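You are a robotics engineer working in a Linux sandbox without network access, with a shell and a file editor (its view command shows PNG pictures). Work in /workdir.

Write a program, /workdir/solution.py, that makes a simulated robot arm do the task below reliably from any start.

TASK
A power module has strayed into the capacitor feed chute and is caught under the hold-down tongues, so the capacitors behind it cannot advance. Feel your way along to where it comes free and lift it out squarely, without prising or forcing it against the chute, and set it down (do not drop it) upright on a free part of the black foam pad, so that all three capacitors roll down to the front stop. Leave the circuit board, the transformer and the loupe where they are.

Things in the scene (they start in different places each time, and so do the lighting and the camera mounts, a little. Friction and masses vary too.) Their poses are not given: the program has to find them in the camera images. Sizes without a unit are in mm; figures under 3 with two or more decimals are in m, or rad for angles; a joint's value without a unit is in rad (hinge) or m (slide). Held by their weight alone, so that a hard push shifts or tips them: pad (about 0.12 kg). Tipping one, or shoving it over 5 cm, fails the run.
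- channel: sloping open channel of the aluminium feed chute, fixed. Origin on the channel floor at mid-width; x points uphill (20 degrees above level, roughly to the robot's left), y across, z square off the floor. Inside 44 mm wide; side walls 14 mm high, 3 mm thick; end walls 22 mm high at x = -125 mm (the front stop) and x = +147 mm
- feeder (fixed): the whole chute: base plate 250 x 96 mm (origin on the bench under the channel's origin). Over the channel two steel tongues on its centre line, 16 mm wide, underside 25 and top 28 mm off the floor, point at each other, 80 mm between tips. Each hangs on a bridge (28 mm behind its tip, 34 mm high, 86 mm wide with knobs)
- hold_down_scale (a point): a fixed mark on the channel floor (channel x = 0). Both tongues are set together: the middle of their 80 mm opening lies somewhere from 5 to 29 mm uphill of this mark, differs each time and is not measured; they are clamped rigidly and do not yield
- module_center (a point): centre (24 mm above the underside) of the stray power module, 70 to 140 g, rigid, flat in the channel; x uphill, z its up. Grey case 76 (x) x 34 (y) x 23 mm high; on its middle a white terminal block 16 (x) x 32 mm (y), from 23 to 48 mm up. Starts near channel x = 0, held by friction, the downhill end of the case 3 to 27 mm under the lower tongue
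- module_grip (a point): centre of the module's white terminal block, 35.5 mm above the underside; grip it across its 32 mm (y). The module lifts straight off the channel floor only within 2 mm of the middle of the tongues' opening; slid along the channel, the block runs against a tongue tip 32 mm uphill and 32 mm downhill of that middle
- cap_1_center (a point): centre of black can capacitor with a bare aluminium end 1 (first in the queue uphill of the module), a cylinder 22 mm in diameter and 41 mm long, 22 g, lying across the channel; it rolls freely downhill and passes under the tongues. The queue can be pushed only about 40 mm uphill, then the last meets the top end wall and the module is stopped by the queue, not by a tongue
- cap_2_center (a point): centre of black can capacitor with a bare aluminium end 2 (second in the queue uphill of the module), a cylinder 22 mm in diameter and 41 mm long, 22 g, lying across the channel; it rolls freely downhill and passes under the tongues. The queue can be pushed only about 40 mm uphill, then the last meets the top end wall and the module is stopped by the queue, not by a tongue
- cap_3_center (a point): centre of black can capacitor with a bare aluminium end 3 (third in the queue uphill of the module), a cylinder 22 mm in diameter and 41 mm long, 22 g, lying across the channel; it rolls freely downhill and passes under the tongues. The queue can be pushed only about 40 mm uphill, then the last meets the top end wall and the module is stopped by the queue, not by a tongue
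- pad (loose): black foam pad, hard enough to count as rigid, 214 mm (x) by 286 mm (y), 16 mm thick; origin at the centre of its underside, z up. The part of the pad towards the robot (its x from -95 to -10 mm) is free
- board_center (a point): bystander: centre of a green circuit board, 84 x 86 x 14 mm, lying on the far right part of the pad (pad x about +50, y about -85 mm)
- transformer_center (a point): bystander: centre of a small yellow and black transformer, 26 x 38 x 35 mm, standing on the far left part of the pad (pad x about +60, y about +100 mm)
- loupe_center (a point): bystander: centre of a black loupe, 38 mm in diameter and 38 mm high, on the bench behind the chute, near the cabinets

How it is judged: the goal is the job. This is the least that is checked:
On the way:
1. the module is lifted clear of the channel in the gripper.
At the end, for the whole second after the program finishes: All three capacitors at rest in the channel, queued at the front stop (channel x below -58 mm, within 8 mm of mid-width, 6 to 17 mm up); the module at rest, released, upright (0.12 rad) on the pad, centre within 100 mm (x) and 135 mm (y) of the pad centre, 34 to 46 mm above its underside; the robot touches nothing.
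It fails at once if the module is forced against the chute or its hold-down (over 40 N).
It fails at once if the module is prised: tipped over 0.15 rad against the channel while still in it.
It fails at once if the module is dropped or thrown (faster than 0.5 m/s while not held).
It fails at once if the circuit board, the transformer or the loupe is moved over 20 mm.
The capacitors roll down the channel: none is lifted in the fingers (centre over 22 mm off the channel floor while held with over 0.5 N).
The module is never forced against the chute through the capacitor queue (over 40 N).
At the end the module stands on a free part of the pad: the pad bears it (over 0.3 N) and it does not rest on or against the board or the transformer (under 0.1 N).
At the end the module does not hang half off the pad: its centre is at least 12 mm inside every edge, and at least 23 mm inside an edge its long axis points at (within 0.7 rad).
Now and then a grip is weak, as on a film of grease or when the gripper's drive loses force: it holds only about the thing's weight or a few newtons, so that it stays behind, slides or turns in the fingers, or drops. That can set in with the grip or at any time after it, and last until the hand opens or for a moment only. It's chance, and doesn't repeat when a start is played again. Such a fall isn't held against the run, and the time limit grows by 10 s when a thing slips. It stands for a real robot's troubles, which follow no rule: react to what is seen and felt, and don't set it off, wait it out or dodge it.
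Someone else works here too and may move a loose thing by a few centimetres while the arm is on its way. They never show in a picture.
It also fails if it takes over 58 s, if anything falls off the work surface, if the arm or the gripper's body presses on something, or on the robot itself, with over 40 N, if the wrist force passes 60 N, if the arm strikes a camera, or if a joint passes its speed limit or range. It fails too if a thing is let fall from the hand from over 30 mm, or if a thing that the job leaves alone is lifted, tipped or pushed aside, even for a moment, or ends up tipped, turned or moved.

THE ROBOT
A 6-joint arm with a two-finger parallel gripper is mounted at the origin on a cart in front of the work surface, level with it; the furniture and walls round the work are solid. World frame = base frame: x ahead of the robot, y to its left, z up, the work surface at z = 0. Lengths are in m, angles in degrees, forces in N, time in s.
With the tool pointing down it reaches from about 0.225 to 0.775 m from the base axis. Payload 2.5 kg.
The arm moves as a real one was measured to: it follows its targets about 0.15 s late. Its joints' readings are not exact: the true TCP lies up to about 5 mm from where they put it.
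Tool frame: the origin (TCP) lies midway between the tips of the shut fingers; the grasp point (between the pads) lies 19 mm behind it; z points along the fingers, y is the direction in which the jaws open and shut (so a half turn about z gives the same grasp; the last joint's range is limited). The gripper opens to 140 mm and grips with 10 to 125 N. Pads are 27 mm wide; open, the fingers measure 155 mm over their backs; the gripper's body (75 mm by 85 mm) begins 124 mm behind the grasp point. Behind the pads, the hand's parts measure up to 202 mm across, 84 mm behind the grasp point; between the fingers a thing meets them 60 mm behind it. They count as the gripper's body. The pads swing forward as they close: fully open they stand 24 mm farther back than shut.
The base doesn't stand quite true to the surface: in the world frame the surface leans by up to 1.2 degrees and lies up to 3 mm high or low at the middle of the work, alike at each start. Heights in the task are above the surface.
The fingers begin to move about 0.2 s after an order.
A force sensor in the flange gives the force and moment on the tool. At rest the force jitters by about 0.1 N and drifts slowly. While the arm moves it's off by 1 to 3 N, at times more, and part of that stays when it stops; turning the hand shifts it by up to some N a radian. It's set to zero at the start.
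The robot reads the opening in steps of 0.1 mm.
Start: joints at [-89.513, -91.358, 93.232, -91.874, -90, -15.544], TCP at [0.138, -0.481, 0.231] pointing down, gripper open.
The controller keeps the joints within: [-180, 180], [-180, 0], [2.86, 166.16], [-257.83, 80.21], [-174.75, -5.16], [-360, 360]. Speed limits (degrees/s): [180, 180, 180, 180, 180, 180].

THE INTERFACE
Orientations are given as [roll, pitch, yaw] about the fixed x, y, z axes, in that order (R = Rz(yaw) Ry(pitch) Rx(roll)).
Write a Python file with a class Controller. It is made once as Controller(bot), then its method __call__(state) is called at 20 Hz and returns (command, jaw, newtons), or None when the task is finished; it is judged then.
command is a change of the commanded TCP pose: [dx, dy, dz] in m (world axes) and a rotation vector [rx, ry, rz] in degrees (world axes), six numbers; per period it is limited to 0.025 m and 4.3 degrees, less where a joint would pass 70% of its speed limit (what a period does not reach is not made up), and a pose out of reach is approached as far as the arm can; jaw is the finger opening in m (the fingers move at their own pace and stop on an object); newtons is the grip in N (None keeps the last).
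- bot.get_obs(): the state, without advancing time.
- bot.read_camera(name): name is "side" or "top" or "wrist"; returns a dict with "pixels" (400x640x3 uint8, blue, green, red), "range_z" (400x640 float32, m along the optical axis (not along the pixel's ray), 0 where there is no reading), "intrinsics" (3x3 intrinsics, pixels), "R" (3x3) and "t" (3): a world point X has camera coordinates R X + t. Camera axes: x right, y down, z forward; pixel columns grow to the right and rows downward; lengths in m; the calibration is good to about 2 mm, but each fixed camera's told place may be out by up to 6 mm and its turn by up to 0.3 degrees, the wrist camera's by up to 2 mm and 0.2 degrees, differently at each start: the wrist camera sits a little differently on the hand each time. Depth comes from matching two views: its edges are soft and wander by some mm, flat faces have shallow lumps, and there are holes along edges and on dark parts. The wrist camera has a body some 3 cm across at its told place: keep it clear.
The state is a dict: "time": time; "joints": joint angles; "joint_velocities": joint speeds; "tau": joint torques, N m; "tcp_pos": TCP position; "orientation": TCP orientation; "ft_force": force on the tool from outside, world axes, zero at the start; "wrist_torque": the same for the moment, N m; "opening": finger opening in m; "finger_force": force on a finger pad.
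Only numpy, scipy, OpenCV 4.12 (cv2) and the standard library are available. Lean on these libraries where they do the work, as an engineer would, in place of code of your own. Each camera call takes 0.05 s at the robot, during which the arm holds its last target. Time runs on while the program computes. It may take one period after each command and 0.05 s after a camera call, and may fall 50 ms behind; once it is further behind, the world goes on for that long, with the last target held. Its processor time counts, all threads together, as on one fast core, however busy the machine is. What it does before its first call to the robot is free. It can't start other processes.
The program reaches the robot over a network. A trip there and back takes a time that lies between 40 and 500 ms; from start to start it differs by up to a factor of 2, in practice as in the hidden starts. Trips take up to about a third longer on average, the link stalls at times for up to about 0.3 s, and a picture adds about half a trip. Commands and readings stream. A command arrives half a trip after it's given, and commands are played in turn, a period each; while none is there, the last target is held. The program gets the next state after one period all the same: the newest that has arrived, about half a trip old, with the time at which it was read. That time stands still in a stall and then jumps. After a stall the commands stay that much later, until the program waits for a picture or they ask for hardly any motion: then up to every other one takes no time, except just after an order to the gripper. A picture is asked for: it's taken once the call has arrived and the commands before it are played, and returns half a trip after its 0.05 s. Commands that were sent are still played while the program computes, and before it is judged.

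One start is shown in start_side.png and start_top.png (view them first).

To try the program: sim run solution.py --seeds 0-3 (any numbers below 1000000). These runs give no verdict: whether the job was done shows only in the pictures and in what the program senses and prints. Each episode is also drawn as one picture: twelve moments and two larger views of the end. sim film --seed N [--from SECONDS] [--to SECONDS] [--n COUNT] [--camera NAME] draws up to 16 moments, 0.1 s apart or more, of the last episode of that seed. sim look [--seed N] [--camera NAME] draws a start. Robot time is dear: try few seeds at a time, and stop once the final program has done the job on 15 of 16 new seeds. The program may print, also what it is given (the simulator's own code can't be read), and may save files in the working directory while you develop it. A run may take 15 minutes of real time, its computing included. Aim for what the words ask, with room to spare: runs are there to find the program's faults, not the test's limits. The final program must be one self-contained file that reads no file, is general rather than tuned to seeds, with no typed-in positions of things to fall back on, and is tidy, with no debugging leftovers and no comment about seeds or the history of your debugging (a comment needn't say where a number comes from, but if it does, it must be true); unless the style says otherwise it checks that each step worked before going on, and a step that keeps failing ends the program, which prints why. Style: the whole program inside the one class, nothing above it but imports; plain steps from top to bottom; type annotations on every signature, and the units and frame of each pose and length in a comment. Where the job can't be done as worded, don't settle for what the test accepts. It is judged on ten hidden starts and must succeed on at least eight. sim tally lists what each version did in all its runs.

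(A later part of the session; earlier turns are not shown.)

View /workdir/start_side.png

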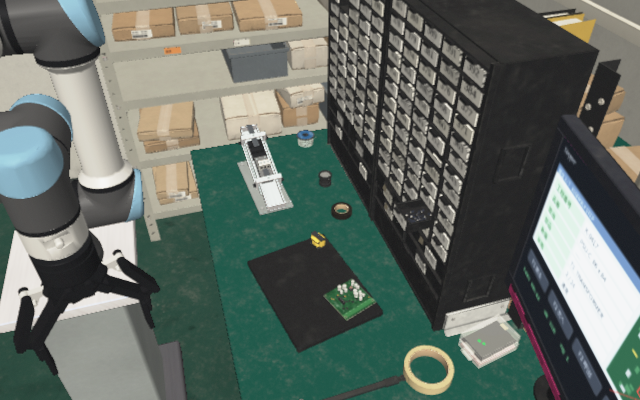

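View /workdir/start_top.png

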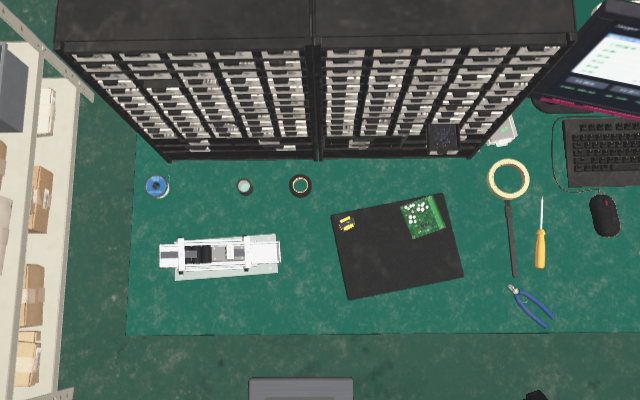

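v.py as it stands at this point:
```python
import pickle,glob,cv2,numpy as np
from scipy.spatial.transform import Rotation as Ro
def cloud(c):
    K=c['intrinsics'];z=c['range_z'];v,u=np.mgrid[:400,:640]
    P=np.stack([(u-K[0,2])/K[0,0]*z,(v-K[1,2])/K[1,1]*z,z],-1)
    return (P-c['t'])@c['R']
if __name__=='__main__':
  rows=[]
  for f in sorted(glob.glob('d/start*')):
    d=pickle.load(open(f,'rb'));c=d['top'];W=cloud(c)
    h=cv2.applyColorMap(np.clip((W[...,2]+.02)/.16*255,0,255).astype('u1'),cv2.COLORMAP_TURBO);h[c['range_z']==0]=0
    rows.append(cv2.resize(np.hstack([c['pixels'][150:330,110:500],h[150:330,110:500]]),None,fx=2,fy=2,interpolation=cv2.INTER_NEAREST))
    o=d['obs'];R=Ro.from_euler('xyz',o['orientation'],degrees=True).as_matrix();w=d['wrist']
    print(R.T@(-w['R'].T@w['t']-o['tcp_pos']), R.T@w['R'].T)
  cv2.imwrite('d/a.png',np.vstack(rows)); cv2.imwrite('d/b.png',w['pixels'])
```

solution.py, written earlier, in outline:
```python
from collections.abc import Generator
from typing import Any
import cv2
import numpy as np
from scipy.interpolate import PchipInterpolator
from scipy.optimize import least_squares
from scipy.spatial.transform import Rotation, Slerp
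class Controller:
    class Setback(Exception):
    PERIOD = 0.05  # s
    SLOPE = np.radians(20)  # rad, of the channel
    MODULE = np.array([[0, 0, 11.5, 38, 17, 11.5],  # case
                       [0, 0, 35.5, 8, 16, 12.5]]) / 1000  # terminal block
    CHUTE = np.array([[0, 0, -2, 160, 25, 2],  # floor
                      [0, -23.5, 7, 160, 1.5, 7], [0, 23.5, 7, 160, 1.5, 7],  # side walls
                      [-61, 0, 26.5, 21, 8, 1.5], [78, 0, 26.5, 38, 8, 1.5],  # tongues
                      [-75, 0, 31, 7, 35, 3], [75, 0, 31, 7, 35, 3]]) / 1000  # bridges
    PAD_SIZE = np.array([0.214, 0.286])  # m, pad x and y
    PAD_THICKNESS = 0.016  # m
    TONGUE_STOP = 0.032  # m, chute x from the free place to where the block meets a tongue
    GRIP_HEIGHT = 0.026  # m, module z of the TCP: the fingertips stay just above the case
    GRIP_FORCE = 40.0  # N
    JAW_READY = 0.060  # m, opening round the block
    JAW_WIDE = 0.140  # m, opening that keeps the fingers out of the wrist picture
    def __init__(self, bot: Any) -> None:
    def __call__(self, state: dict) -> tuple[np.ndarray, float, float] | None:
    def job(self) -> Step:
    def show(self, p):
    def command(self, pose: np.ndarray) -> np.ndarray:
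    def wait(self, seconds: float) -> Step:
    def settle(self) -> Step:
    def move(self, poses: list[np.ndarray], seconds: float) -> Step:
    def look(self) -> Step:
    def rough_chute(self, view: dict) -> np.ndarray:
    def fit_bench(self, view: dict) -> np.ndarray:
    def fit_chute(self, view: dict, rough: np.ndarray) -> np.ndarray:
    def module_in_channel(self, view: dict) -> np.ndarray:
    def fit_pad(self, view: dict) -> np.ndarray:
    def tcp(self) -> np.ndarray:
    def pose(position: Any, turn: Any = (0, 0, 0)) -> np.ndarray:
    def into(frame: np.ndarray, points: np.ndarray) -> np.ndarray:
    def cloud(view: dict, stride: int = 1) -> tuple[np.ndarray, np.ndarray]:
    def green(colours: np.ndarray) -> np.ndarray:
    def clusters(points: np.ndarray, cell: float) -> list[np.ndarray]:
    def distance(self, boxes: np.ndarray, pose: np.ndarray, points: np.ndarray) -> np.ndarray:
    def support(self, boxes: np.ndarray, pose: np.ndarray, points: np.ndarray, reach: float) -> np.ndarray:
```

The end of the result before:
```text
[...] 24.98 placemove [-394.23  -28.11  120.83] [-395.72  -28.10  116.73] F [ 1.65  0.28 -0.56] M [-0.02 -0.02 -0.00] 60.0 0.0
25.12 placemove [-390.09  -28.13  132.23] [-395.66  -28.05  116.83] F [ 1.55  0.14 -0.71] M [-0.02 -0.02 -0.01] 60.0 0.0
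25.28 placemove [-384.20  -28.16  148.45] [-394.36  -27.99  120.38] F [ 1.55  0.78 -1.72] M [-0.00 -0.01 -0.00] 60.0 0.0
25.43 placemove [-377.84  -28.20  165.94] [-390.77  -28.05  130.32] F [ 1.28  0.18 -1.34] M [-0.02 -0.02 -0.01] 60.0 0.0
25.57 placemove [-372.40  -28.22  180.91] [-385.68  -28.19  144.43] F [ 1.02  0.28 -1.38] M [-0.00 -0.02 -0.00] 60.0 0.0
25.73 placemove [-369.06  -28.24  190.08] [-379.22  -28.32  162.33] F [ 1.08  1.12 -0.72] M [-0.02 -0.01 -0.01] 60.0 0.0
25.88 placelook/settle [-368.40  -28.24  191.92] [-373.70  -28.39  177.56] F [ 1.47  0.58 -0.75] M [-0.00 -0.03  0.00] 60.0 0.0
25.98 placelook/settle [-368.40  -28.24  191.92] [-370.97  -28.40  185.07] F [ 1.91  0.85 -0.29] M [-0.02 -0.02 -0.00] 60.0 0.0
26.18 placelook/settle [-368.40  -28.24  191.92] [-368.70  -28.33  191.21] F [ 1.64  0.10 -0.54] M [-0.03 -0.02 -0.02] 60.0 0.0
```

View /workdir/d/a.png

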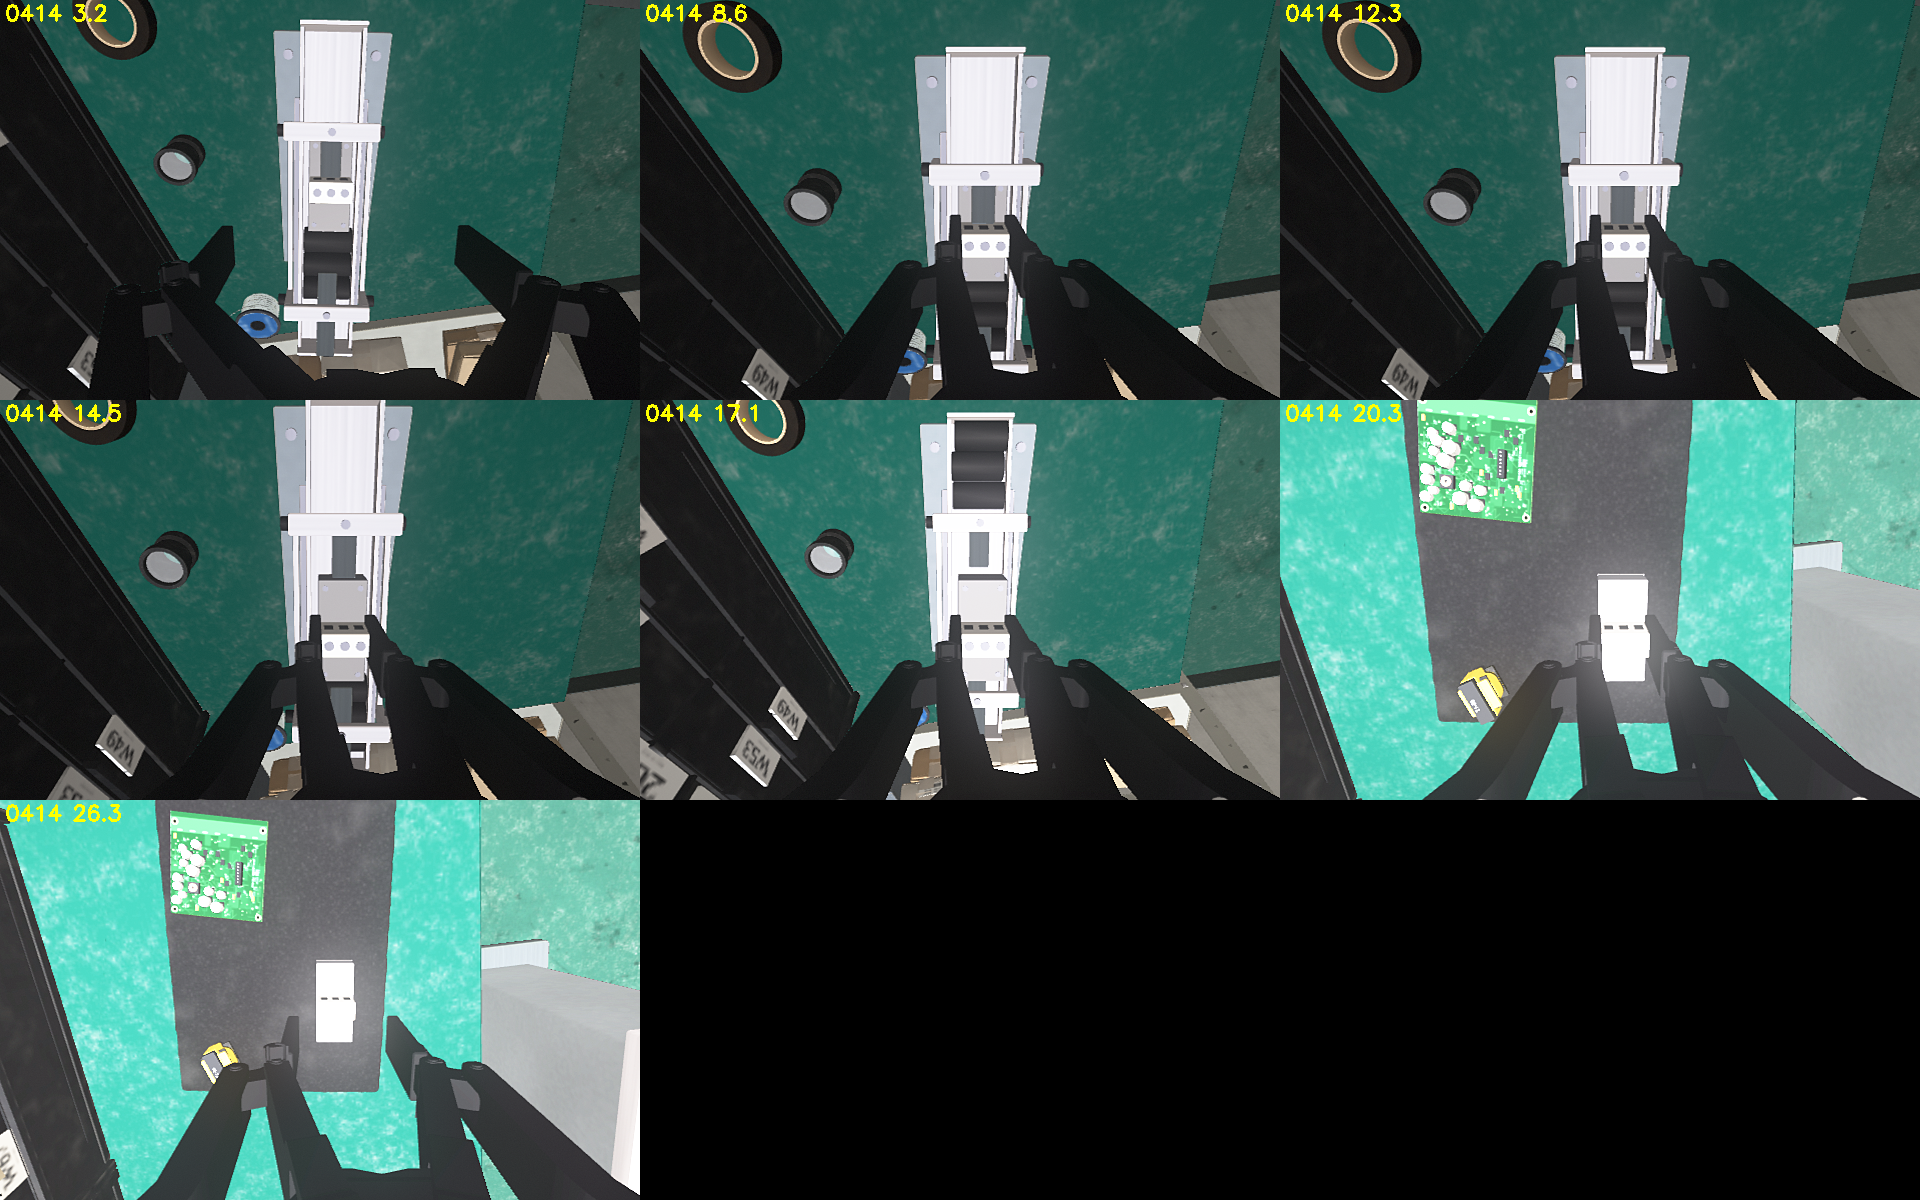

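```bash
cd /workdir; cp solution.py v1.py; cat > solution.py <<'E'
from collections.abc import Generator, Sequence
from itertools import product
from typing import Any

import cv2
import numpy as np
from scipy.interpolate import make_interp_spline
from scipy.optimize import least_squares
from scipy.spatial.transform import Rotation, Slerp


class Controller:
    """Frees the power module from the feed chute and stands it on the foam pad.

    Lengths are in m, angles in rad, forces in N and times in s. A pose is a 4x4 matrix; poses and
    points are in the world frame unless a comment names one of these:
      chute:  on the channel floor under the middle of the tongues' opening; x uphill, z off the floor
      module: at the centre of its underside; x along the case, z through the terminal block
      pad:    at the centre of its top face; x away from the robot, z up
      bench:  on the work surface; z up
      tool:   at the TCP; z along the fingers, y along the jaws, the wrist camera towards +x
    Steps that take time are generators that yield one command per control period.
    """

    Step = Generator[np.ndarray, None, Any]
    Cloud = tuple[np.ndarray, np.ndarray]  # world points (m) and their blue, green, red

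    class Setback(Exception):
        """A step did not work; the job can be taken up again from a fresh look."""

    PERIOD = 0.05  # s
    ROUNDS = 7  # of looking and acting, before giving up

    # Shapes, as boxes: centre x, y, z and half sizes x, y, z, in m, each in its own frame.
    MODULE = np.array([[0, 0, 11.5, 38, 17, 11.5],  # case
                       [0, 0, 35.5, 8, 16, 12.5]]) / 1000  # terminal block
    CHUTE = np.array([[0, 0, -2, 160, 25, 2],  # floor
                      [0, -23.5, 7, 160, 1.5, 7], [0, 23.5, 7, 160, 1.5, 7],  # side walls
                      [-61, 0, 26.5, 21, 8, 1.5], [78, 0, 26.5, 38, 8, 1.5],  # tongues
                      [-75, 0, 31, 7, 35, 3], [75, 0, 31, 7, 35, 3]]) / 1000  # bridges
    CHUTE_FITTINGS = np.array([[0, 0, -50, 175, 50, 66],  # all that is no higher than the side walls
                               [-75, 0, 18, 8, 45, 18], [75, 0, 18, 8, 45, 18]]) / 1000  # bridges, knobs
    SLOPE = np.radians(20)  # rad, of the channel
    TONGUE_STOP = 0.032  # m, along chute x, from the free place to where the block meets a tongue
    PAD_HALF = np.array([0.107, 0.143])  # m, pad x and y
    PAD_THICKNESS = 0.016  # m
    SPOT = (-0.052, 0.030, 0.0)  # m, pad frame: on the free strip, between board and transformer

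    GRIP_FORCE = 40.0  # N
    GRIP_HEIGHT = 0.026  # m, module z of the TCP: the fingertips stay just above the case
    JAW_WIDE = 0.140  # m, keeps the fingers out of the middle of the wrist picture
    JAW_ROOM = 0.028  # m, by which the jaws open wider than what they close on or let go of
    FLOAT = 0.0008  # m, chute z of the module while it is slid: clear of floor and tongues
    CLEAR = 0.048  # m, chute z at which the module passes over the bridges
    HOVER = 0.020  # m, pad z at which the module arrives
    BUMP = 12.0  # N, a change of force that stops a free move

    def __init__(self, bot: Any) -> None:
        cv2.setNumThreads(1)
        self.bot = bot
        self.state = bot.get_obs()
        self.target = self.tcp()  # commanded TCP pose
        self.jaw = self.JAW_WIDE  # m, commanded opening
        self.chute, self.pad, self.bench = np.eye(4), np.eye(4), np.eye(4)  # poses, set once seen
        self.hold = np.eye(4)  # TCP pose in the module frame
        self.width = 0.0  # m, of the module between the jaws
        self.gripping = False  # the jaws should be on the module
        self.aloft = False  # the module is lifted, so the jaws must stay shut on it
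        self.last_held = np.zeros(3)  # m, where the TCP last was with the module
        self.steps = self.job()

    def __call__(self, state: dict) -> tuple[np.ndarray, float, float] | None:
        self.state = state
        try:
            return next(self.steps), self.jaw, self.GRIP_FORCE
        except StopIteration:
            print("Done: the module stands on the pad and the capacitors are at the front stop.")
        except (RuntimeError, self.Setback) as reason:
            print(f"Stopped: {reason}.")
        return None

    # ------------------------------------------------------------------ the job

    def job(self) -> Step:
        module = yield from self.survey()
        for _ in range(self.ROUNDS):
            try:
                if not self.aloft:
                    if module is None:
                        module = yield from self.search()
                    if self.is_placed(module):
                        break
                    yield from self.grip(module)
                    yield from self.take_out()
                yield from self.carry()
                yield from self.set_down()
            except self.Setback as reason:
                print(f"At {self.state['time']:.1f} s {reason}; trying again.")
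                yield from self.back_off()
            module = None
        else:
            raise RuntimeError(f"the module is still not in place after {self.ROUNDS} rounds")
        yield from self.check_capacitors()

    def survey(self) -> Step:
        """Finds chute and pad from above, then measures the chute close up. Gives the module's pose, if seen."""
        top = self.cloud(self.bot.read_camera("top"))
        self.bench = self.fit_bench(top)
        self.chute = self.rough_chute(top)
        self.pad = self.rough_pad(top)
        self.pad = self.fit_pad(top)
        yield from self.move([self.over_chute()], speed=0.3, guard=2 * self.BUMP)
        cloud = yield from self.look()
        self.chute = self.fit_chute(cloud)
        self.pad[2, 3] += self.PAD_THICKNESS - self.into(self.bench, self.pad[:3, 3])[2]
        self.last_held = self.chute[:3, 3]
        return self.find_module(cloud)

    def search(self) -> Step:
        """Looks for the module where the hand last had it, then along its way. Gives its pose."""
        self.jaw = self.JAW_WIDE
        spot = (self.pad @ self.pose(self.SPOT))[:3, 3]
        for place in (self.last_held, self.chute[:3, 3], (self.chute[:3, 3] + spot) / 2, spot):
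            if np.linalg.norm(self.into(self.chute, place)[:2]) < 0.07:
                view = self.over_chute()
            else:
                view = self.pad @ self.pose([0, 0, 0], [0, 0, np.pi / 2]) @ self.pointing_down(0)
                view[:3, 3] = [*place[:2], max(place[2] + 0.06, 0.12)]
            raised = self.shifted(self.target, [0, 0, max(view[2, 3] - self.target[2, 3], 0)])
            yield from self.move([raised, view], speed=0.2)
            cloud = yield from self.look()
            self.pad = self.fit_pad(cloud)
            module = self.find_module(cloud)
            if module is not None:
                return module
        raise RuntimeError("the module is nowhere to be seen")

    def grip(self, module: np.ndarray) -> Step:
        """Closes the jaws on the module and checks that it sits in them as planned."""
        self.hold, self.width = self.choose_hold(module)
        planned, goal = self.hold, module @ self.hold
        self.jaw = self.width + self.JAW_ROOM
        self.last_held = goal[:3, 3]
        yield from self.move([goal @ self.pose([0, 0, -0.045])])
        yield from self.move([goal], speed=0.06)
        yield from self.settle()
        self.jaw = 0.0
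        for _ in range(30):
            yield np.zeros(6)
            if self.state["finger_force"] > 0.8 * self.GRIP_FORCE:
                break
        self.gripping = True
        yield from self.wait(0.1)
        yield from self.check_grip(planned, 0.005)

    def take_out(self) -> Step:
        """Brings the module clear of the tongues if it is among them, and lifts it."""
        module = self.held_in(self.chute)
        if abs(module[0, 3]) < 0.05 and abs(module[1, 3]) < 0.02:
            if module[2, 2] > np.cos(0.06) and module[2, 3] < 0.004:
                yield from self.feel_for_opening()
            else:
                yield from self.unhook()
        start = self.target
        frame, height = (self.chute, self.CLEAR) if self.near_chute() else (self.pad, 2 * self.HOVER)
        up = frame[:3, 2]
        try:
            if (yield from self.creep(up, 0.003, lead=0.001, touch=6.0)):
                raise self.Setback("the module caught on something as it was lifted")
            rise = max(height - self.held_corners(frame)[:, 2].min(), 0.005)
            yield from self.move([self.shifted(self.target, rise * up)], speed=0.06)
            yield from self.settle()
        except self.Setback:
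            if self.jaws_full():
                yield from self.move([start], speed=0.03)
            raise
        self.aloft = True

    def feel_for_opening(self) -> Step:
        """Slides the module down to the lower tongue's tip and from there to the middle of the opening."""
        uphill = self.chute[:3, 0]
        x, _, z = self.held_in(self.chute)[:3, 3]
        gap = x + self.TONGUE_STOP
        run = max(gap - 0.008, 0)
        yield from self.move([self.shifted(self.target, self.chute[:3, :3] @ [-run, 0, self.FLOAT - z])], speed=0.03)
        yield from self.settle()
        if not (yield from self.creep(-uphill, max(gap - run, 0) + 0.003, lead=0.0013, touch=3.5)):
            raise self.Setback("the tongue's tip was not felt")
        yield from self.move([self.shifted(self.target, self.TONGUE_STOP * uphill)], speed=0.03, guard=2 * self.BUMP)
        for _ in range(3):
            yield from self.check_grip(self.hold, 0.002)
            off_middle = self.held_in(self.chute)[0, 3]
            if abs(off_middle) < 0.001:
                return
            yield from self.move([self.shifted(self.target, -off_middle * uphill)], speed=0.02)
        raise self.Setback("the module would not stay in the middle of the opening")

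    def unhook(self) -> Step:
        """Draws a module that has fallen askew into the channel out from under the tongues."""
        corners = self.held_corners(self.chute)
        low = corners[corners[:, 2] < 0.028, 0]
        if len(low):
            shift = max(-0.038 - low.min(), 0) + min(0.038 - low.max(), 0)
            yield from self.creep(np.copysign(1, shift) * self.chute[:3, 0], abs(shift), lead=0.002, touch=8.0)

    def carry(self) -> Step:
        """Takes the module, low over the chute and the bench, to just above its spot on the pad."""
        self.update_hold((yield from self.look()))
        hover = self.over_spot(self.HOVER)
        if self.near_chute():
            corners = self.held_corners(self.chute)
            rise, run = max(self.CLEAR - corners[:, 2].min(), 0), max(corners[:, 0].max() + 0.095, 0)
            way = [self.shifted(self.target, self.chute[:3, :3] @ [-along, 0, rise]) for along in (0, run)]
        else:
            way = [self.over_spot(2 * self.HOVER)]
        yield from self.move([*way, hover], speed=0.18)

    def set_down(self) -> Step:
        """Lowers the module onto the pad as it now lies, and lets go once the pad bears it."""
        for _ in range(3):
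            cloud = yield from self.look()
            self.pad = self.fit_pad(cloud)
            self.update_hold(cloud)
            if self.held_corners(self.pad)[:, 2].min() < 0.001:
                break
            yield from self.move([self.over_spot(0.008), self.over_spot(0.0015)], speed=0.04)
            yield from self.settle()
            if (yield from self.creep(-self.pad[:3, 2], 0.004, lead=0.0007, touch=2.5)):
                break
        else:
            raise self.Setback("the pad was not felt under the module")
        yield from self.let_go()

    def let_go(self) -> Step:
        """Opens the jaws and draws them back."""
        self.gripping = self.aloft = False
        self.jaw = self.width + self.JAW_ROOM
        for _ in range(40):
            yield np.zeros(6)
            if self.state["opening"] > self.jaw - 0.005:
                yield from self.move([self.target @ self.pose([0, 0, -0.05])])
                return
        raise RuntimeError("the jaws do not open")

    def back_off(self) -> Step:
        """After a setback: keeps a lifted module and raises it a little, otherwise frees the hand."""
        if self.aloft and self.jaws_full():
            yield from self.move([self.shifted(self.target, [0, 0, 0.015])], speed=0.05, guard=2 * self.BUMP)
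        else:
            yield from self.let_go()

    def check_capacitors(self) -> Step:
        """Checks that the capacitors fill the channel's lower end and that the rest is empty."""
        view = self.over_chute()
        yield from self.move([self.shifted(self.target, [0, 0, max(view[2, 3] - self.target[2, 3], 0)]), view], speed=0.25)
        for _ in range(3):
            points, _ = yield from self.look()
            x, y, z = self.into(self.chute, points).T
            lanes = (np.abs(np.abs(y) - 0.014) < 0.003) & (np.abs(z - 0.01) < 0.014)  # beside the tongues
            queue, rest = lanes & (np.abs(x + 0.108) < 0.02), lanes & (np.abs(x) < 0.055)
            if queue.any() and rest.any() and np.mean(z[queue] > 0.008) > 0.9 and np.mean(z[rest] > 0.008) < 0.08:
                return
            yield from self.wait(0.4)
        raise RuntimeError("the module is on the pad, but the capacitors are not all at the front stop")

    # ------------------------------------------------------------------ holding the module

    def choose_hold(self, module: np.ndarray) -> tuple[np.ndarray, float]:
        """The TCP pose in the module frame, and the width (m) between the jaws there.

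        An upright module is taken by its block. One that has fallen on its side is taken by the ends
        of its case: from above to lay it on the pad, and there at 45 degrees to stand it up.
        """
        up = module[2, :3]  # module frame
        if up[2] > 0.65:
            hold, width = self.pointing_down(self.GRIP_HEIGHT), 0.032
        elif abs(up[1]) > 0.75:
            on_pad = np.linalg.inv(self.pad) @ module
            laid_out = np.linalg.norm(on_pad[:2, 3] - self.SPOT[:2]) < 0.025 and abs(on_pad[1, 2]) > 0.9
            lean = -np.sign(up[1]) * (np.pi / 4 if laid_out else np.pi / 2)
            hold = self.pose([0, 0, 0.016 if laid_out else 0.012], [lean, 0, 0])
            hold, width = hold @ self.pose([0, 0, 0], [0, 0, np.pi / 2]) @ self.pointing_down(-0.007), 0.076
        else:
            raise RuntimeError("the module has fallen in a way that the hand cannot set right")
        return self.least_turn([hold, hold @ self.pose([0, 0, 0], [0, 0, np.pi])], module, np.eye(4)), width

    def over_spot(self, height: float) -> np.ndarray:
        """The TCP pose that has the module `height` m above its spot on the pad."""
        approach = self.hold[:3, 2]  # module frame
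        if approach[2] < -0.4 or self.width < 0.05:  # it can be stood upright
            lie, heading = np.eye(4), np.pi / 2 if self.width < 0.05 else 0.0
        else:
            lie, heading = self.pose([0, 0, 0.017], [-np.sign(approach[1]) * np.pi / 2, 0, 0]), 0.0
        ways = [self.pose(np.add(self.SPOT, [0, 0, height]), [0, 0, heading + turn]) @ lie for turn in (0, np.pi)]
        return self.pad @ self.least_turn(ways, self.pad, self.hold) @ self.hold

    def least_turn(self, options: list[np.ndarray], before: np.ndarray, after: np.ndarray) -> np.ndarray:
        """The option for which the TCP pose `before @ option @ after` is the least turned from the present one."""
        return max(options, key=lambda option: np.sum((before @ option @ after)[:3, :3] * self.target[:3, :3]))

    def check_grip(self, expected: np.ndarray, tolerance: float) -> Step:
        """Checks that the grip is firm and the hold within `tolerance` m of `expected` (module frame)."""
        seen = self.update_hold((yield from self.look()))
        if self.state["finger_force"] < 0.5 * self.GRIP_FORCE:
            raise self.Setback("the grip is weak")
        change = np.linalg.inv(expected) @ self.hold
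        turned = Rotation.from_matrix(change[:3, :3]).magnitude()
        if not seen or np.linalg.norm(change[:3, 3]) > tolerance or turned > tolerance / self.MODULE[0, 3]:
            raise self.Setback("the module has moved in the fingers")

    def jaws_full(self) -> bool:
        return abs(self.state["opening"] - self.width) < 0.006

    def held_in(self, frame: np.ndarray) -> np.ndarray:
        """The held module's pose in `frame`."""
        return np.linalg.inv(frame) @ self.target @ np.linalg.inv(self.hold)

    def held_corners(self, frame: np.ndarray) -> np.ndarray:
        """The corners (m) of the held module's case in `frame`."""
        corners = self.MODULE[0, :3] + self.MODULE[0, 3:] * list(product((-1, 1), repeat=3))
        return self.into(np.linalg.inv(self.held_in(frame)), corners)

    def near_chute(self) -> bool:
        x, y = self.held_in(self.chute)[:2, 3]
        return x > -0.19 and abs(y) < 0.12

    def is_placed(self, module: np.ndarray) -> bool:
        """Whether the module stands upright on the pad's free strip, well inside its edges."""
        on_pad = np.linalg.inv(self.pad) @ module
        x, y, z = on_pad[:3, 3]
        reach = np.abs(on_pad[0, :2]) @ self.MODULE[0, 3:5]  # m, half its extent along pad x
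        inside = x - reach > -self.PAD_HALF[0] + 0.003 and x + reach < -0.005 and abs(y) < self.PAD_HALF[1] - 0.04
        return inside and abs(z) < 0.004 and on_pad[2, 2] > np.cos(0.06)

    # ------------------------------------------------------------------ moving

    def command(self, pose: np.ndarray) -> np.ndarray:
        """The command that takes the commanded TCP to `pose`, provided that the module is not lost."""
        if self.gripping:
            if not self.jaws_full():
                self.gripping = self.aloft = False
                raise self.Setback("the module is not in the fingers")
            self.last_held = self.state["tcp_pos"]
        turn = Rotation.from_matrix(pose[:3, :3] @ self.target[:3, :3].T).as_rotvec(degrees=True)
        change = np.r_[pose[:3, 3] - self.target[:3, 3], turn]
        self.target = pose
        return change

    def wait(self, seconds: float) -> Step:
        for _ in range(round(seconds / self.PERIOD)):
            yield self.command(self.target)

    def settle(self) -> Step:
        """Waits until the arm has caught up with its commands."""
        for _ in range(30):
            if np.linalg.norm(self.state["tcp_pos"] - self.target[:3, 3]) < 0.0005:
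                return
            yield self.command(self.target)

    def move(self, poses: list[np.ndarray], speed: float = 0.12, guard: float = BUMP) -> Step:
        """Moves the TCP through `poses` at a mean `speed` (m/s); gives way to a force of `guard` N."""
        keys = np.array([self.target, *poses])
        turns = Rotation.from_matrix(keys[:, :3, :3])
        spans = np.maximum(np.linalg.norm(np.diff(keys[:, :3, 3], axis=0), axis=1) / speed,
                           (turns[:-1].inv() * turns[1:]).magnitude() / 0.8)  # s, at up to 0.8 rad/s
        knots = np.r_[0, np.cumsum(spans + 1e-6)]
        place, turn = make_interp_spline(knots, keys[:, :3, 3], k=1), Slerp(knots, turns)
        free = self.state["ft_force"]
        for phase in np.linspace(0, np.pi, int(knots[-1] / self.PERIOD) + 5)[1:]:
            if np.linalg.norm(self.state["ft_force"] - free) > guard:
                yield from self.give_way()
                raise self.Setback("the hand ran against something")
            along = knots[-1] * (1 - np.cos(phase)) / 2
            yield self.command(self.pose(place(along), turn(along).as_rotvec()))

    def creep(self, direction: np.ndarray, travel: float, lead: float, touch: float) -> Step:
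        """Feels its way for `travel` m along the world unit vector `direction`. Gives whether it met `touch` N.

        The command never leads the measured TCP by more than `lead` m, which bounds the force
        however late the readings come.
        """
        start, origin, free, sent = self.target, self.state["tcp_pos"], self.state["ft_force"], 0.0
        for _ in range(int(25 * travel / lead) + 30):
            done = (self.state["tcp_pos"] - origin) @ direction
            if (free - self.state["ft_force"]) @ direction > touch:
                yield self.command(self.shifted(start, (done - 0.0002) * direction))
                return True
            if done > travel - 0.0005:
                break
            sent = max(sent, min(sent + lead / 6, done + lead, travel))
            yield self.command(self.shifted(start, sent * direction))
        return False

    def give_way(self) -> Step:
        """Takes back the commands that the arm has not followed."""
        reached = self.tcp()
        turn = Rotation.from_matrix(self.target[:3, :3].T @ reached[:3, :3]).as_rotvec()
        shift = reached[:3, 3] - self.target[:3, 3]
        count = int(max(np.linalg.norm(shift) / 0.015, np.linalg.norm(turn) / 0.05)) + 1
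        for _ in range(count):
            yield self.command(self.shifted(self.target @ self.pose([0, 0, 0], turn / count), shift / count))
        yield from self.wait(0.4)

    def over_chute(self) -> np.ndarray:
        """The TCP pose from which the wrist camera sees the whole channel."""
        return self.chute @ self.pose([-0.01, 0, 0]) @ self.pointing_down(0.08)

    # ------------------------------------------------------------------ seeing

    def look(self) -> Step:
        """Takes a wrist picture at rest. Gives the cloud round the hand."""
        yield from self.settle()
        points, colours = self.cloud(self.bot.read_camera("wrist"))
        near = np.abs(points - self.target[:3, 3]).max(axis=1) < 0.25
        cloud = points[near], colours[near]
        self.bench = self.fit_bench(cloud)
        return cloud

    def fit_bench(self, cloud: Cloud) -> np.ndarray:
        """The bench pose, from the green mat."""
        points, colours = (part[::13] for part in cloud)
        points = points[self.is_green(colours) & (np.abs(points[:, 2]) < 0.025)]
        if len(points) < 100:
            raise RuntimeError("the bench is not in the picture")
        return self.fit_plane(points)

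    def rough_chute(self, cloud: Cloud) -> np.ndarray:
        """The chute pose to about 2 cm: the long, bright, sloping thing within reach."""
        points, colours = cloud
        height = self.into(self.bench, points)[:, 2]
        within_reach = np.linalg.norm(points[:, :2], axis=1) < 0.75
        bright = (colours.min(axis=1) > 130) & (height > 0.02) & (height < 0.15) & within_reach
        for group in self.clusters(points[bright], 0.008):
            centre, axis = self.long_axis(group)
            axis = axis * np.sign(axis[2])
            if 0.22 < np.ptp(group @ axis) < 0.34 and abs(np.arcsin(axis[2]) - self.SLOPE) < 0.15:
                heading = self.pose(centre, [0, 0, np.arctan2(axis[1], axis[0])])
                return heading @ self.pose([0, 0, -0.01], [0, -self.SLOPE, 0])
        raise RuntimeError("the chute is not in the top picture")

    def fit_chute(self, cloud: Cloud) -> np.ndarray:
        """The chute pose, from a close picture. The block's top, the highest thing in it, gives the first guess."""
        points, colours = cloud
        local = self.into(self.chute, points)
        near = (np.abs(local - [0, 0, 0.02]) < [0.125, 0.05, 0.045]).all(axis=1) & ~self.is_green(colours)
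        near &= self.into(self.target, points)[:, 2] > -0.01  # not the fingers
        points, local = points[near], local[near]
        if len(points) < 3000:
            raise RuntimeError("the chute is not in the wrist picture")
        block = local[local[:, 2] > np.percentile(local[:, 2], 99.5) - 0.004].mean(axis=0)
        guesses = [self.chute @ self.pose(block + [x, 0, -0.048]) for x in np.arange(-0.036, 0.04, 0.003)]
        chute = max(guesses, key=lambda guess: self.on(self.CHUTE, guess, points[::8], 0.002).sum())
        for reach in (0.005, 0.002):
            x, _, z = self.into(chute, points).T
            wanted = self.on(self.CHUTE, chute, points, reach) & ((z > 0.026) | (np.abs(x) > 0.085))
            chute = self.fit(self.CHUTE, chute, points[wanted])
        if min(self.on(bridge[None], chute, points, 0.001).sum() for bridge in self.CHUTE[-2:]) < 300:
            raise RuntimeError("the chute's bridges were not recognised")
        return chute

    def pad_points(self, cloud: Cloud) -> np.ndarray:
        """The dark points at the height of the pad's top."""
        points, colours = (part[::3] for part in cloud)
        level = np.abs(self.into(self.bench, points)[:, 2] - self.PAD_THICKNESS) < 0.006
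        return points[level & (colours.max(axis=1) < 150) & ~self.is_green(colours)]

    def rough_pad(self, cloud: Cloud) -> np.ndarray:
        """The pad pose to about 1 cm: the dark rectangle of its size."""
        for group in self.clusters(self.pad_points(cloud), 0.008):
            centre, size, angle = cv2.minAreaRect(group[:, :2].astype(np.float32))
            if np.allclose(sorted(size), 2 * self.PAD_HALF, atol=0.06):
                heading = np.radians(angle + (90 if size[0] > size[1] else 0))
                return self.pose([*centre, group[:, 2].mean()], [0, 0, (heading + np.pi / 2) % np.pi - np.pi / 2])
        raise RuntimeError("the pad is not in the top picture")

    def fit_pad(self, cloud: Cloud) -> np.ndarray:
        """The pad pose that has the dark top inside it and the bench outside; the last one if little is seen."""
        points, colours = (part[::11] for part in cloud)
        bare = points[self.is_green(colours) & (np.abs(self.into(self.bench, points)[:, 2]) < 0.004)]
        top = self.pad_points(cloud)

        def outside(pad: np.ndarray, points: np.ndarray) -> np.ndarray:
            return (np.abs(self.into(pad, points)[:, :2]) - self.PAD_HALF).max(axis=1)

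        def moved(change: np.ndarray) -> np.ndarray:
            return self.pad @ self.pose([change[0], change[1], 0], [0, 0, change[2]])

        def misfit(change: np.ndarray) -> np.ndarray:
            pad = moved(change)
            return np.r_[np.maximum(outside(pad, top), 0), np.minimum(outside(pad, bare), 0)]

        top, bare = (part[outside(self.pad, part) < 0.07] for part in (top, bare))
        if len(top) < 1000 or np.ptp(self.into(self.pad, top)[:, 1]) < 0.12:
            return self.pad
        top = top[::len(top) // 3000 + 1]
        pad = moved(least_squares(misfit, np.zeros(3), loss="cauchy", f_scale=0.006, x_scale=[0.01, 0.01, 0.05],
                                  max_nfev=40).x)
        plane = self.fit_plane(top[outside(pad, top) < -0.005])
        centre = pad[:3, 3] - self.into(plane, pad[:3, 3])[2] * plane[:3, 2]
        return self.shifted(plane, centre - plane[:3, 3]) @ self.pose([0, 0, 0], [0, 0, np.arctan2(pad[1, 0], pad[0, 0])])

    def module_points(self, cloud: Cloud) -> np.ndarray:
        """The grey and white points that are higher than the pad and no part of the chute."""
        points, colours = cloud
        height = self.into(self.bench, points)[:, 2]
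        pale = (colours.min(axis=1) > 65) & (colours.min(axis=1) > 0.7 * colours.max(axis=1))
        points = points[pale & (height > self.PAD_THICKNESS + 0.004) & (height < 0.19)]
        return points[self.distance(np.r_[self.CHUTE[3:5], self.CHUTE_FITTINGS], self.chute, points) > 0.0015]

    def find_module(self, cloud: Cloud) -> np.ndarray | None:
        """The pose of the module wherever it lies in front of the hand, or None."""
        points = self.module_points(cloud)
        points = points[self.into(self.target, points)[:, 2] > 0]
        for group in self.clusters(points, 0.006)[:4]:
            centre, axis = self.long_axis(group)
            if len(group) < 600 or not 0.05 < np.ptp(group @ axis) < 0.15:
                continue
            group = group[::len(group) // 700 + 1]
            heading = self.pose(centre, [0, 0, np.arctan2(axis[1], axis[0])])
            tilt = -np.arcsin(axis[2])
            guesses = [heading @ self.pose([0, 0, 0], [0, pitch, 0]) @ self.pose([0, 0, 0], [roll, 0, 0]) @ self.pose(shift)
                       for pitch in (tilt, 0.0)
                       for roll, shift in ((0, [0, 0, -0.032]), (np.pi / 2, [0, -0.015, -0.015]),
                                           (-np.pi / 2, [0, 0.015, -0.015]))]
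            module = self.best_fit(guesses, group, range(6))
            if module is not None:
                return module
        return None

    def update_hold(self, cloud: Cloud) -> bool:
        """Measures how the module has slid and turned between the pads. Gives whether it was recognised."""
        points = self.module_points(cloud)
        points = points[(np.abs(self.into(self.target, points) - [0, 0, 0.005]) < [0.06, 0.011, 0.045]).all(axis=1)]
        if len(points) < 200:
            return False
        guesses = [self.target @ self.pose([0, 0, slide], [0, turn, 0]) for slide in (0, 0.012) for turn in (0, -0.35, 0.35)]
        module = self.best_fit(guesses, points[::len(points) // 900 + 1], (0, 2, 4), np.linalg.inv(self.hold))
        if module is not None:
            self.hold = np.linalg.inv(module) @ self.target
        return module is not None

    def best_fit(self, guesses: list[np.ndarray], points: np.ndarray, freedoms: Sequence[int],
                 offset: np.ndarray = np.eye(4)) -> np.ndarray | None:
        """The module pose that explains most of `points`, block and case both, or None if none explains enough."""
        best, best_share = None, 0.6
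        for guess in guesses:
            module = self.fit(self.MODULE, guess, points, freedoms, offset)
            share = self.on(self.MODULE, module, points, 0.0012).mean()
            if share > best_share and min(self.on(box[None], module, points, 0.0012).mean() for box in self.MODULE) > 0.08:
                best, best_share = module, share
            if best_share > 0.85:
                break
        return best

    # ------------------------------------------------------------------ geometry

    def tcp(self) -> np.ndarray:
        """The measured TCP pose."""
        turn = Rotation.from_euler("xyz", self.state["orientation"], degrees=True)
        return self.pose(self.state["tcp_pos"], turn.as_rotvec())

    def pointing_down(self, height: float) -> np.ndarray:
        """A TCP pose `height` m up a frame's z axis, pointing down it, with the camera towards -x."""
        return self.pose([0, 0, height], [0, np.pi, 0])

    def shifted(self, pose: np.ndarray, shift: Sequence[float] | np.ndarray) -> np.ndarray:
        """`pose` moved by the world vector `shift` (m)."""
        return self.pose(shift) @ pose

    @staticmethod
    def pose(position: Sequence[float] | np.ndarray, turn: Sequence[float] | np.ndarray = (0, 0, 0)) -> np.ndarray:
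        """A pose from a position (m) and a rotation vector (rad)."""
        pose = np.eye(4)
        pose[:3, :3] = cv2.Rodrigues(np.array(turn, float))[0]
        pose[:3, 3] = position
        return pose

    @staticmethod
    def into(frame: np.ndarray, points: np.ndarray) -> np.ndarray:
        """`points` (m) in the coordinates of the pose `frame`."""
        return (points - frame[:3, 3]) @ frame[:3, :3]

    @staticmethod
    def cloud(picture: dict) -> Cloud:
        rows, columns = np.nonzero(picture["range_z"])
        rays = np.c_[columns, rows, np.ones(len(rows))] @ np.linalg.inv(picture["intrinsics"]).T
        points = (rays * picture["range_z"][rows, columns, None] - picture["t"]) @ picture["R"]
        return points, picture["pixels"][rows, columns]

    @staticmethod
    def is_green(colours: np.ndarray) -> np.ndarray:
        return colours[:, 1] > 1.2 * colours[:, 2] + 10

    @staticmethod
    def clusters(points: np.ndarray, cell: float) -> list[np.ndarray]:
        """`points` in groups that touch on a level grid of `cell` m, the largest first, without specks."""
        if len(points) == 0:
            return []
        index = ((points[:, :2] - points[:, :2].min(axis=0)) / cell).astype(int)
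        grid = np.zeros(index.max(axis=0) + 1, np.uint8)
        grid[tuple(index.T)] = 1
        labels = cv2.connectedComponents(grid)[1][tuple(index.T)]
        groups = (points[labels == label] for label in np.flatnonzero(np.bincount(labels) > 50))
        return sorted(groups, key=len, reverse=True)

    @staticmethod
    def long_axis(points: np.ndarray) -> tuple[np.ndarray, np.ndarray]:
        """The centre (m) of `points` and the unit vector along which they spread most."""
        return points.mean(axis=0), np.linalg.eigh(np.cov(points.T))[1][:, 2]

    def fit_plane(self, points: np.ndarray) -> np.ndarray:
        """A pose on the nearly level plane through most of `points`, z up."""
        for limit in (0.008, 0.004, 0.003):
            centre, normal = points.mean(axis=0), np.linalg.eigh(np.cov(points.T))[1][:, 0]
            points = points[np.abs((points - centre) @ normal) < limit]
        return self.pose(centre, np.cross([0, 0, 1], normal * np.sign(normal[2])))

    def distance(self, boxes: np.ndarray, pose: np.ndarray, points: np.ndarray) -> np.ndarray:
        """The signed distance (m) of `points` from the shape `boxes` at `pose`."""
        beyond = np.abs(self.into(pose, points).T[:, None] - boxes.T[:3, :, None]) - boxes.T[3:, :, None]
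        return (np.linalg.norm(np.maximum(beyond, 0), axis=0) + np.minimum(beyond.max(axis=0), 0)).min(axis=0)

    def on(self, boxes: np.ndarray, pose: np.ndarray, points: np.ndarray, reach: float) -> np.ndarray:
        """Which `points` lie within `reach` m of the surface of the shape `boxes` at `pose`."""
        return np.abs(self.distance(boxes, pose, points)) < reach

    def fit(self, boxes: np.ndarray, guess: np.ndarray, points: np.ndarray, freedoms: Sequence[int] = range(6),
            offset: np.ndarray = np.eye(4)) -> np.ndarray:
        """The pose of the shape `boxes`, near `guess @ offset`, whose surface lies on `points`.

        `freedoms` picks from the shifts (0 to 2) and turns (3 to 5) along the axes of `guess`.
        """
        points = points[::len(points) // 2000 + 1]
        units = np.diag([0.001] * 3 + [0.02] * 3)[list(freedoms)]  # m and rad

        def moved(change: np.ndarray) -> np.ndarray:
            return guess @ self.pose(*np.split(change @ units, 2)) @ offset

        change = np.zeros(len(units))
        for loss in ("soft_l1", "cauchy"):
            change = least_squares(lambda trial: 1000 * self.distance(boxes, moved(trial), points), change,
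                                   loss=loss, f_scale=0.7, ftol=1e-3, max_nfev=20).x
        return moved(change)
E
cat > t2.py <<'E'
from v import *
import time,sys
from solution import Controller as C
np.set_printoptions(precision=1,suppress=True,linewidth=200)
def show(p): return None if p is None else '%s %s'%(p[:3,3]*1000,Ro.from_matrix(p[:3,:3]).as_euler('xyz',degrees=True))
inv=np.linalg.inv
def look(c,v,T):
    c.target=T;c.state={'tcp_pos':T[:3,3]}
    c.bot=type('B',(),{'read_camera':lambda s,n:v})()
    try: next(c.look())
    except StopIteration as e: return e.value
if __name__=='__main__':
 for f in sys.argv[1:]:
  d=pickle.load(open(f,'rb'));c=C.__new__(C);first=True
  for n,t,T,v in d['views']:
    t0=time.process_time()
    if n=='top':
        if not first: continue
        cl=c.cloud(v);c.bench=c.fit_bench(cl);c.chute=c.rough_chute(cl);c.pad=c.rough_pad(cl);print('pad',show(c.pad));c.pad=c.fit_pad(cl);print('pad',show(c.pad))
    else:
        cl=look(c,v,T)
        if first:
            c.chute=c.fit_chute(cl);print('chute',show(c.chute));first=False;c.hold=c.pointing_down(.026)
        m=c.find_module(cl); c.pad=c.fit_pad(cl);ok=c.update_hold(cl)
        print(t,'find',show(None if m is None else inv(c.chute)@m),'|',show(None if m is None else inv(c.pad)@m),'\n     hold',ok,show(c.hold),'|',show(c.held_in(c.chute)),'pad',show(c.pad))
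    print('   cpu %.2f'%(time.process_time()-t0))
E
export OPENBLAS_NUM_THREADS=1; python3 t2.py d/run_0414.pkl d/run_2044.pkl
```

```text
pad [ 526.3 -288.9   10. ] [ 0.   0.  -7.7]
pad [ 528.7 -293.6    9.5] [ 0.8  0.3 -7.7]
   cpu 0.08
chute [564.4 150.3  70.1] [  0.8 -21.   74.3]
3.2333 find [-31.9  -0.1  -0. ] [   0.4    0.  -179.3] | [-28.4 415.9  42.9] [  0.3  20.3 -97. ] 
     hold False [ 0.  0. 26.] [180.   0. 180.] | [-6.6  8.1 38.2] [-0.4  1.   1.2] pad [ 528.7 -293.6    9.5] [ 0.8  0.3 -7.7]
   cpu 0.49
8.6167 find [  96.4 -154.2    6.8] [93.2 15.  15.2] | [140.4 512.3  92.8] [88.2 -4.6 97. ] 
     hold True [ 0.2  0.  25.9] [-180.     0.1 -180. ] | [-32.2   0.2   0.1] [-0.2  0.   0. ] pad [ 528.7 -293.6    9.5] [ 0.8  0.3 -7.7]
   cpu 0.17
12.3 find [  96.5 -154.2    6.8] [93.4 16.  15. ] | [140.3 512.3  92.9] [88.5 -3.6 96.8] 
     hold True [-1.3  0.  26.3] [-180.    -0.4 -180. ] | [-32.4   0.2   0.6] [-0.2 -0.5  0. ] pad [ 528.7 -293.6    9.5] [ 0.8  0.3 -7.7]
   cpu 0.15
14.4667 find [-22.6   0.8   0.4] [ 0.1 -1.2  3.8] | [-28.2 424.5  46.5] [ -1.  -21.4  86.3] 
     hold True [ 0.3  0.  26.4] [180.    0.1 180. ] | [-0.2  0.2  0.5] [-0.2  0.1  0. ] pad [ 528.7 -293.6    9.5] [ 0.8  0.3 -7.7]
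   cpu 0.12
17.125 find [-121.8    0.2   -1.9] [  0.7  -0.6 176.8] | [-40.1 333.1  10. ] [  -0.9   19.6 -101.2] 
     hold True [ 0.3  0.  26.4] [180.    0.4 180. ] | [-0.4  0.3 47.5] [-0.2  0.4  0. ] pad [ 528.7 -293.6    9.5] [ 0.8  0.3 -7.7]
   cpu 0.20
20.2583 find None | None 
     hold True [ 0.1  0.  26.5] [180.    0.4 180. ] | [-396.9  -27.9  114.1] [ 2.7 20.2  8. ] pad [ 530.5 -297.2   11.7] [ 1.1  0.4 -8.2]
   cpu 0.34
26.275 find [-404.2  -28.6   94.3] [ 2.5 19.9  8.3] | [-55.7  38.5  -0. ] [-0.1 -0.  90.9] 
     hold False [ 0.1  0.  26.5] [180.    0.4 180. ] | [-377.7  -27.9  167.1] [ 2.7 20.2  8. ] pad [ 531.7 -299.8   11.6] [ 1.1  0.4 -8.5]
   cpu 0.09
pad [ 492.4 -291.8   16.7] [  0.    0.  -10.6]
pad [ 493.6 -292.7   16.2] [  0.7   0.2 -11. ]
   cpu 0.05
chute [548.5 161.9  63.9] [  0.7 -21.   81.1]
3.3167 find [-32.2   0.1  -0.1] [  0.2   0.1 179.4] | [-31.8 427.1  31.1] [ -0.5  20.4 -88.5] 
     hold False [ 0.  0. 26.] [180.   0. 180.] | [15.5  3.  44.4] [-0.   1.   1.7] pad [ 493.6 -292.7   16.2] [  0.7   0.2 -11. ]
   cpu 0.48
8.5917 find [  82.9 -179.1    8. ] [89.8 -0.2  8. ] | [143.3 539.4  77.4] [ 87.3 -20.4 100.7] 
     hold True [-0.1  0.  25.8] [-180.    -0.1 -180. ] | [-32.5   0.1   0.2] [ 0.1 -0.1  0.1] pad [ 493.6 -292.7   16.2] [  0.7   0.2 -11. ]
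   cpu 0.12
12.4083 find [  81.1 -179.5   10.2] [89.9  9.9  7.9] | [143.8 537.   78.7] [ 87.6 -10.4 100.2] 
     hold True [-1.6  0.  26.2] [-180.    -0.6 -180. ] | [-32.7   0.1   0.6] [ 0.1 -0.6  0.1] pad [ 493.6 -292.7   16.2] [  0.7   0.2 -11. ]
   cpu 0.12
14.575 find [-19.8  -0.5   0.5] [ -0.4   0.3 164. ] | [-31.7 438.5  35.9] [  -6.7   19.7 -104.9] 
     hold True [ 0.   0.  26.3] [-180.    -0.1 -180. ] | [0.1 0.1 0.5] [ 0.1 -0.1  0.1] pad [ 493.6 -292.7   16.2] [  0.7   0.2 -11. ]
   cpu 0.12
17.2333 find [  80.6 -226.5   34.2] [-39.7 -86.4 -43.1] | [191.2 530.1 100.7] [ 88.2 -72.  -78.3] 
     hold True [-0.   0.  26.4] [-180.     0.2 -180. ] | [ 0.   0.  47.4] [0.1 0.2 0.1] pad [ 493.6 -292.7   16.2] [  0.7   0.2 -11. ]
   cpu 0.24
20.4083 find None | None 
     hold True [-0.  -0.  26.4] [-180.     0.3 -180. ] | [-407.8   35.5  125.4] [-0.8 20.2 -2.6] pad [ 493.6 -294.9   12.4] [  1.    0.5 -11.8]
   cpu 0.35
26.5167 find [-415.5   34.4  105.2] [  1.7 -20.  177.3] | [-51.2  33.8  -0. ] [  0.5  -0.  -89.6] 
     hold False [-0.  -0.  26.4] [-180.     0.3 -180. ] | [-388.8   35.4  177.6] [-0.8 20.2 -2.6] pad [ 493.3 -296.9   12.3] [  1.    0.5 -11.6]
   cpu 0.09
```

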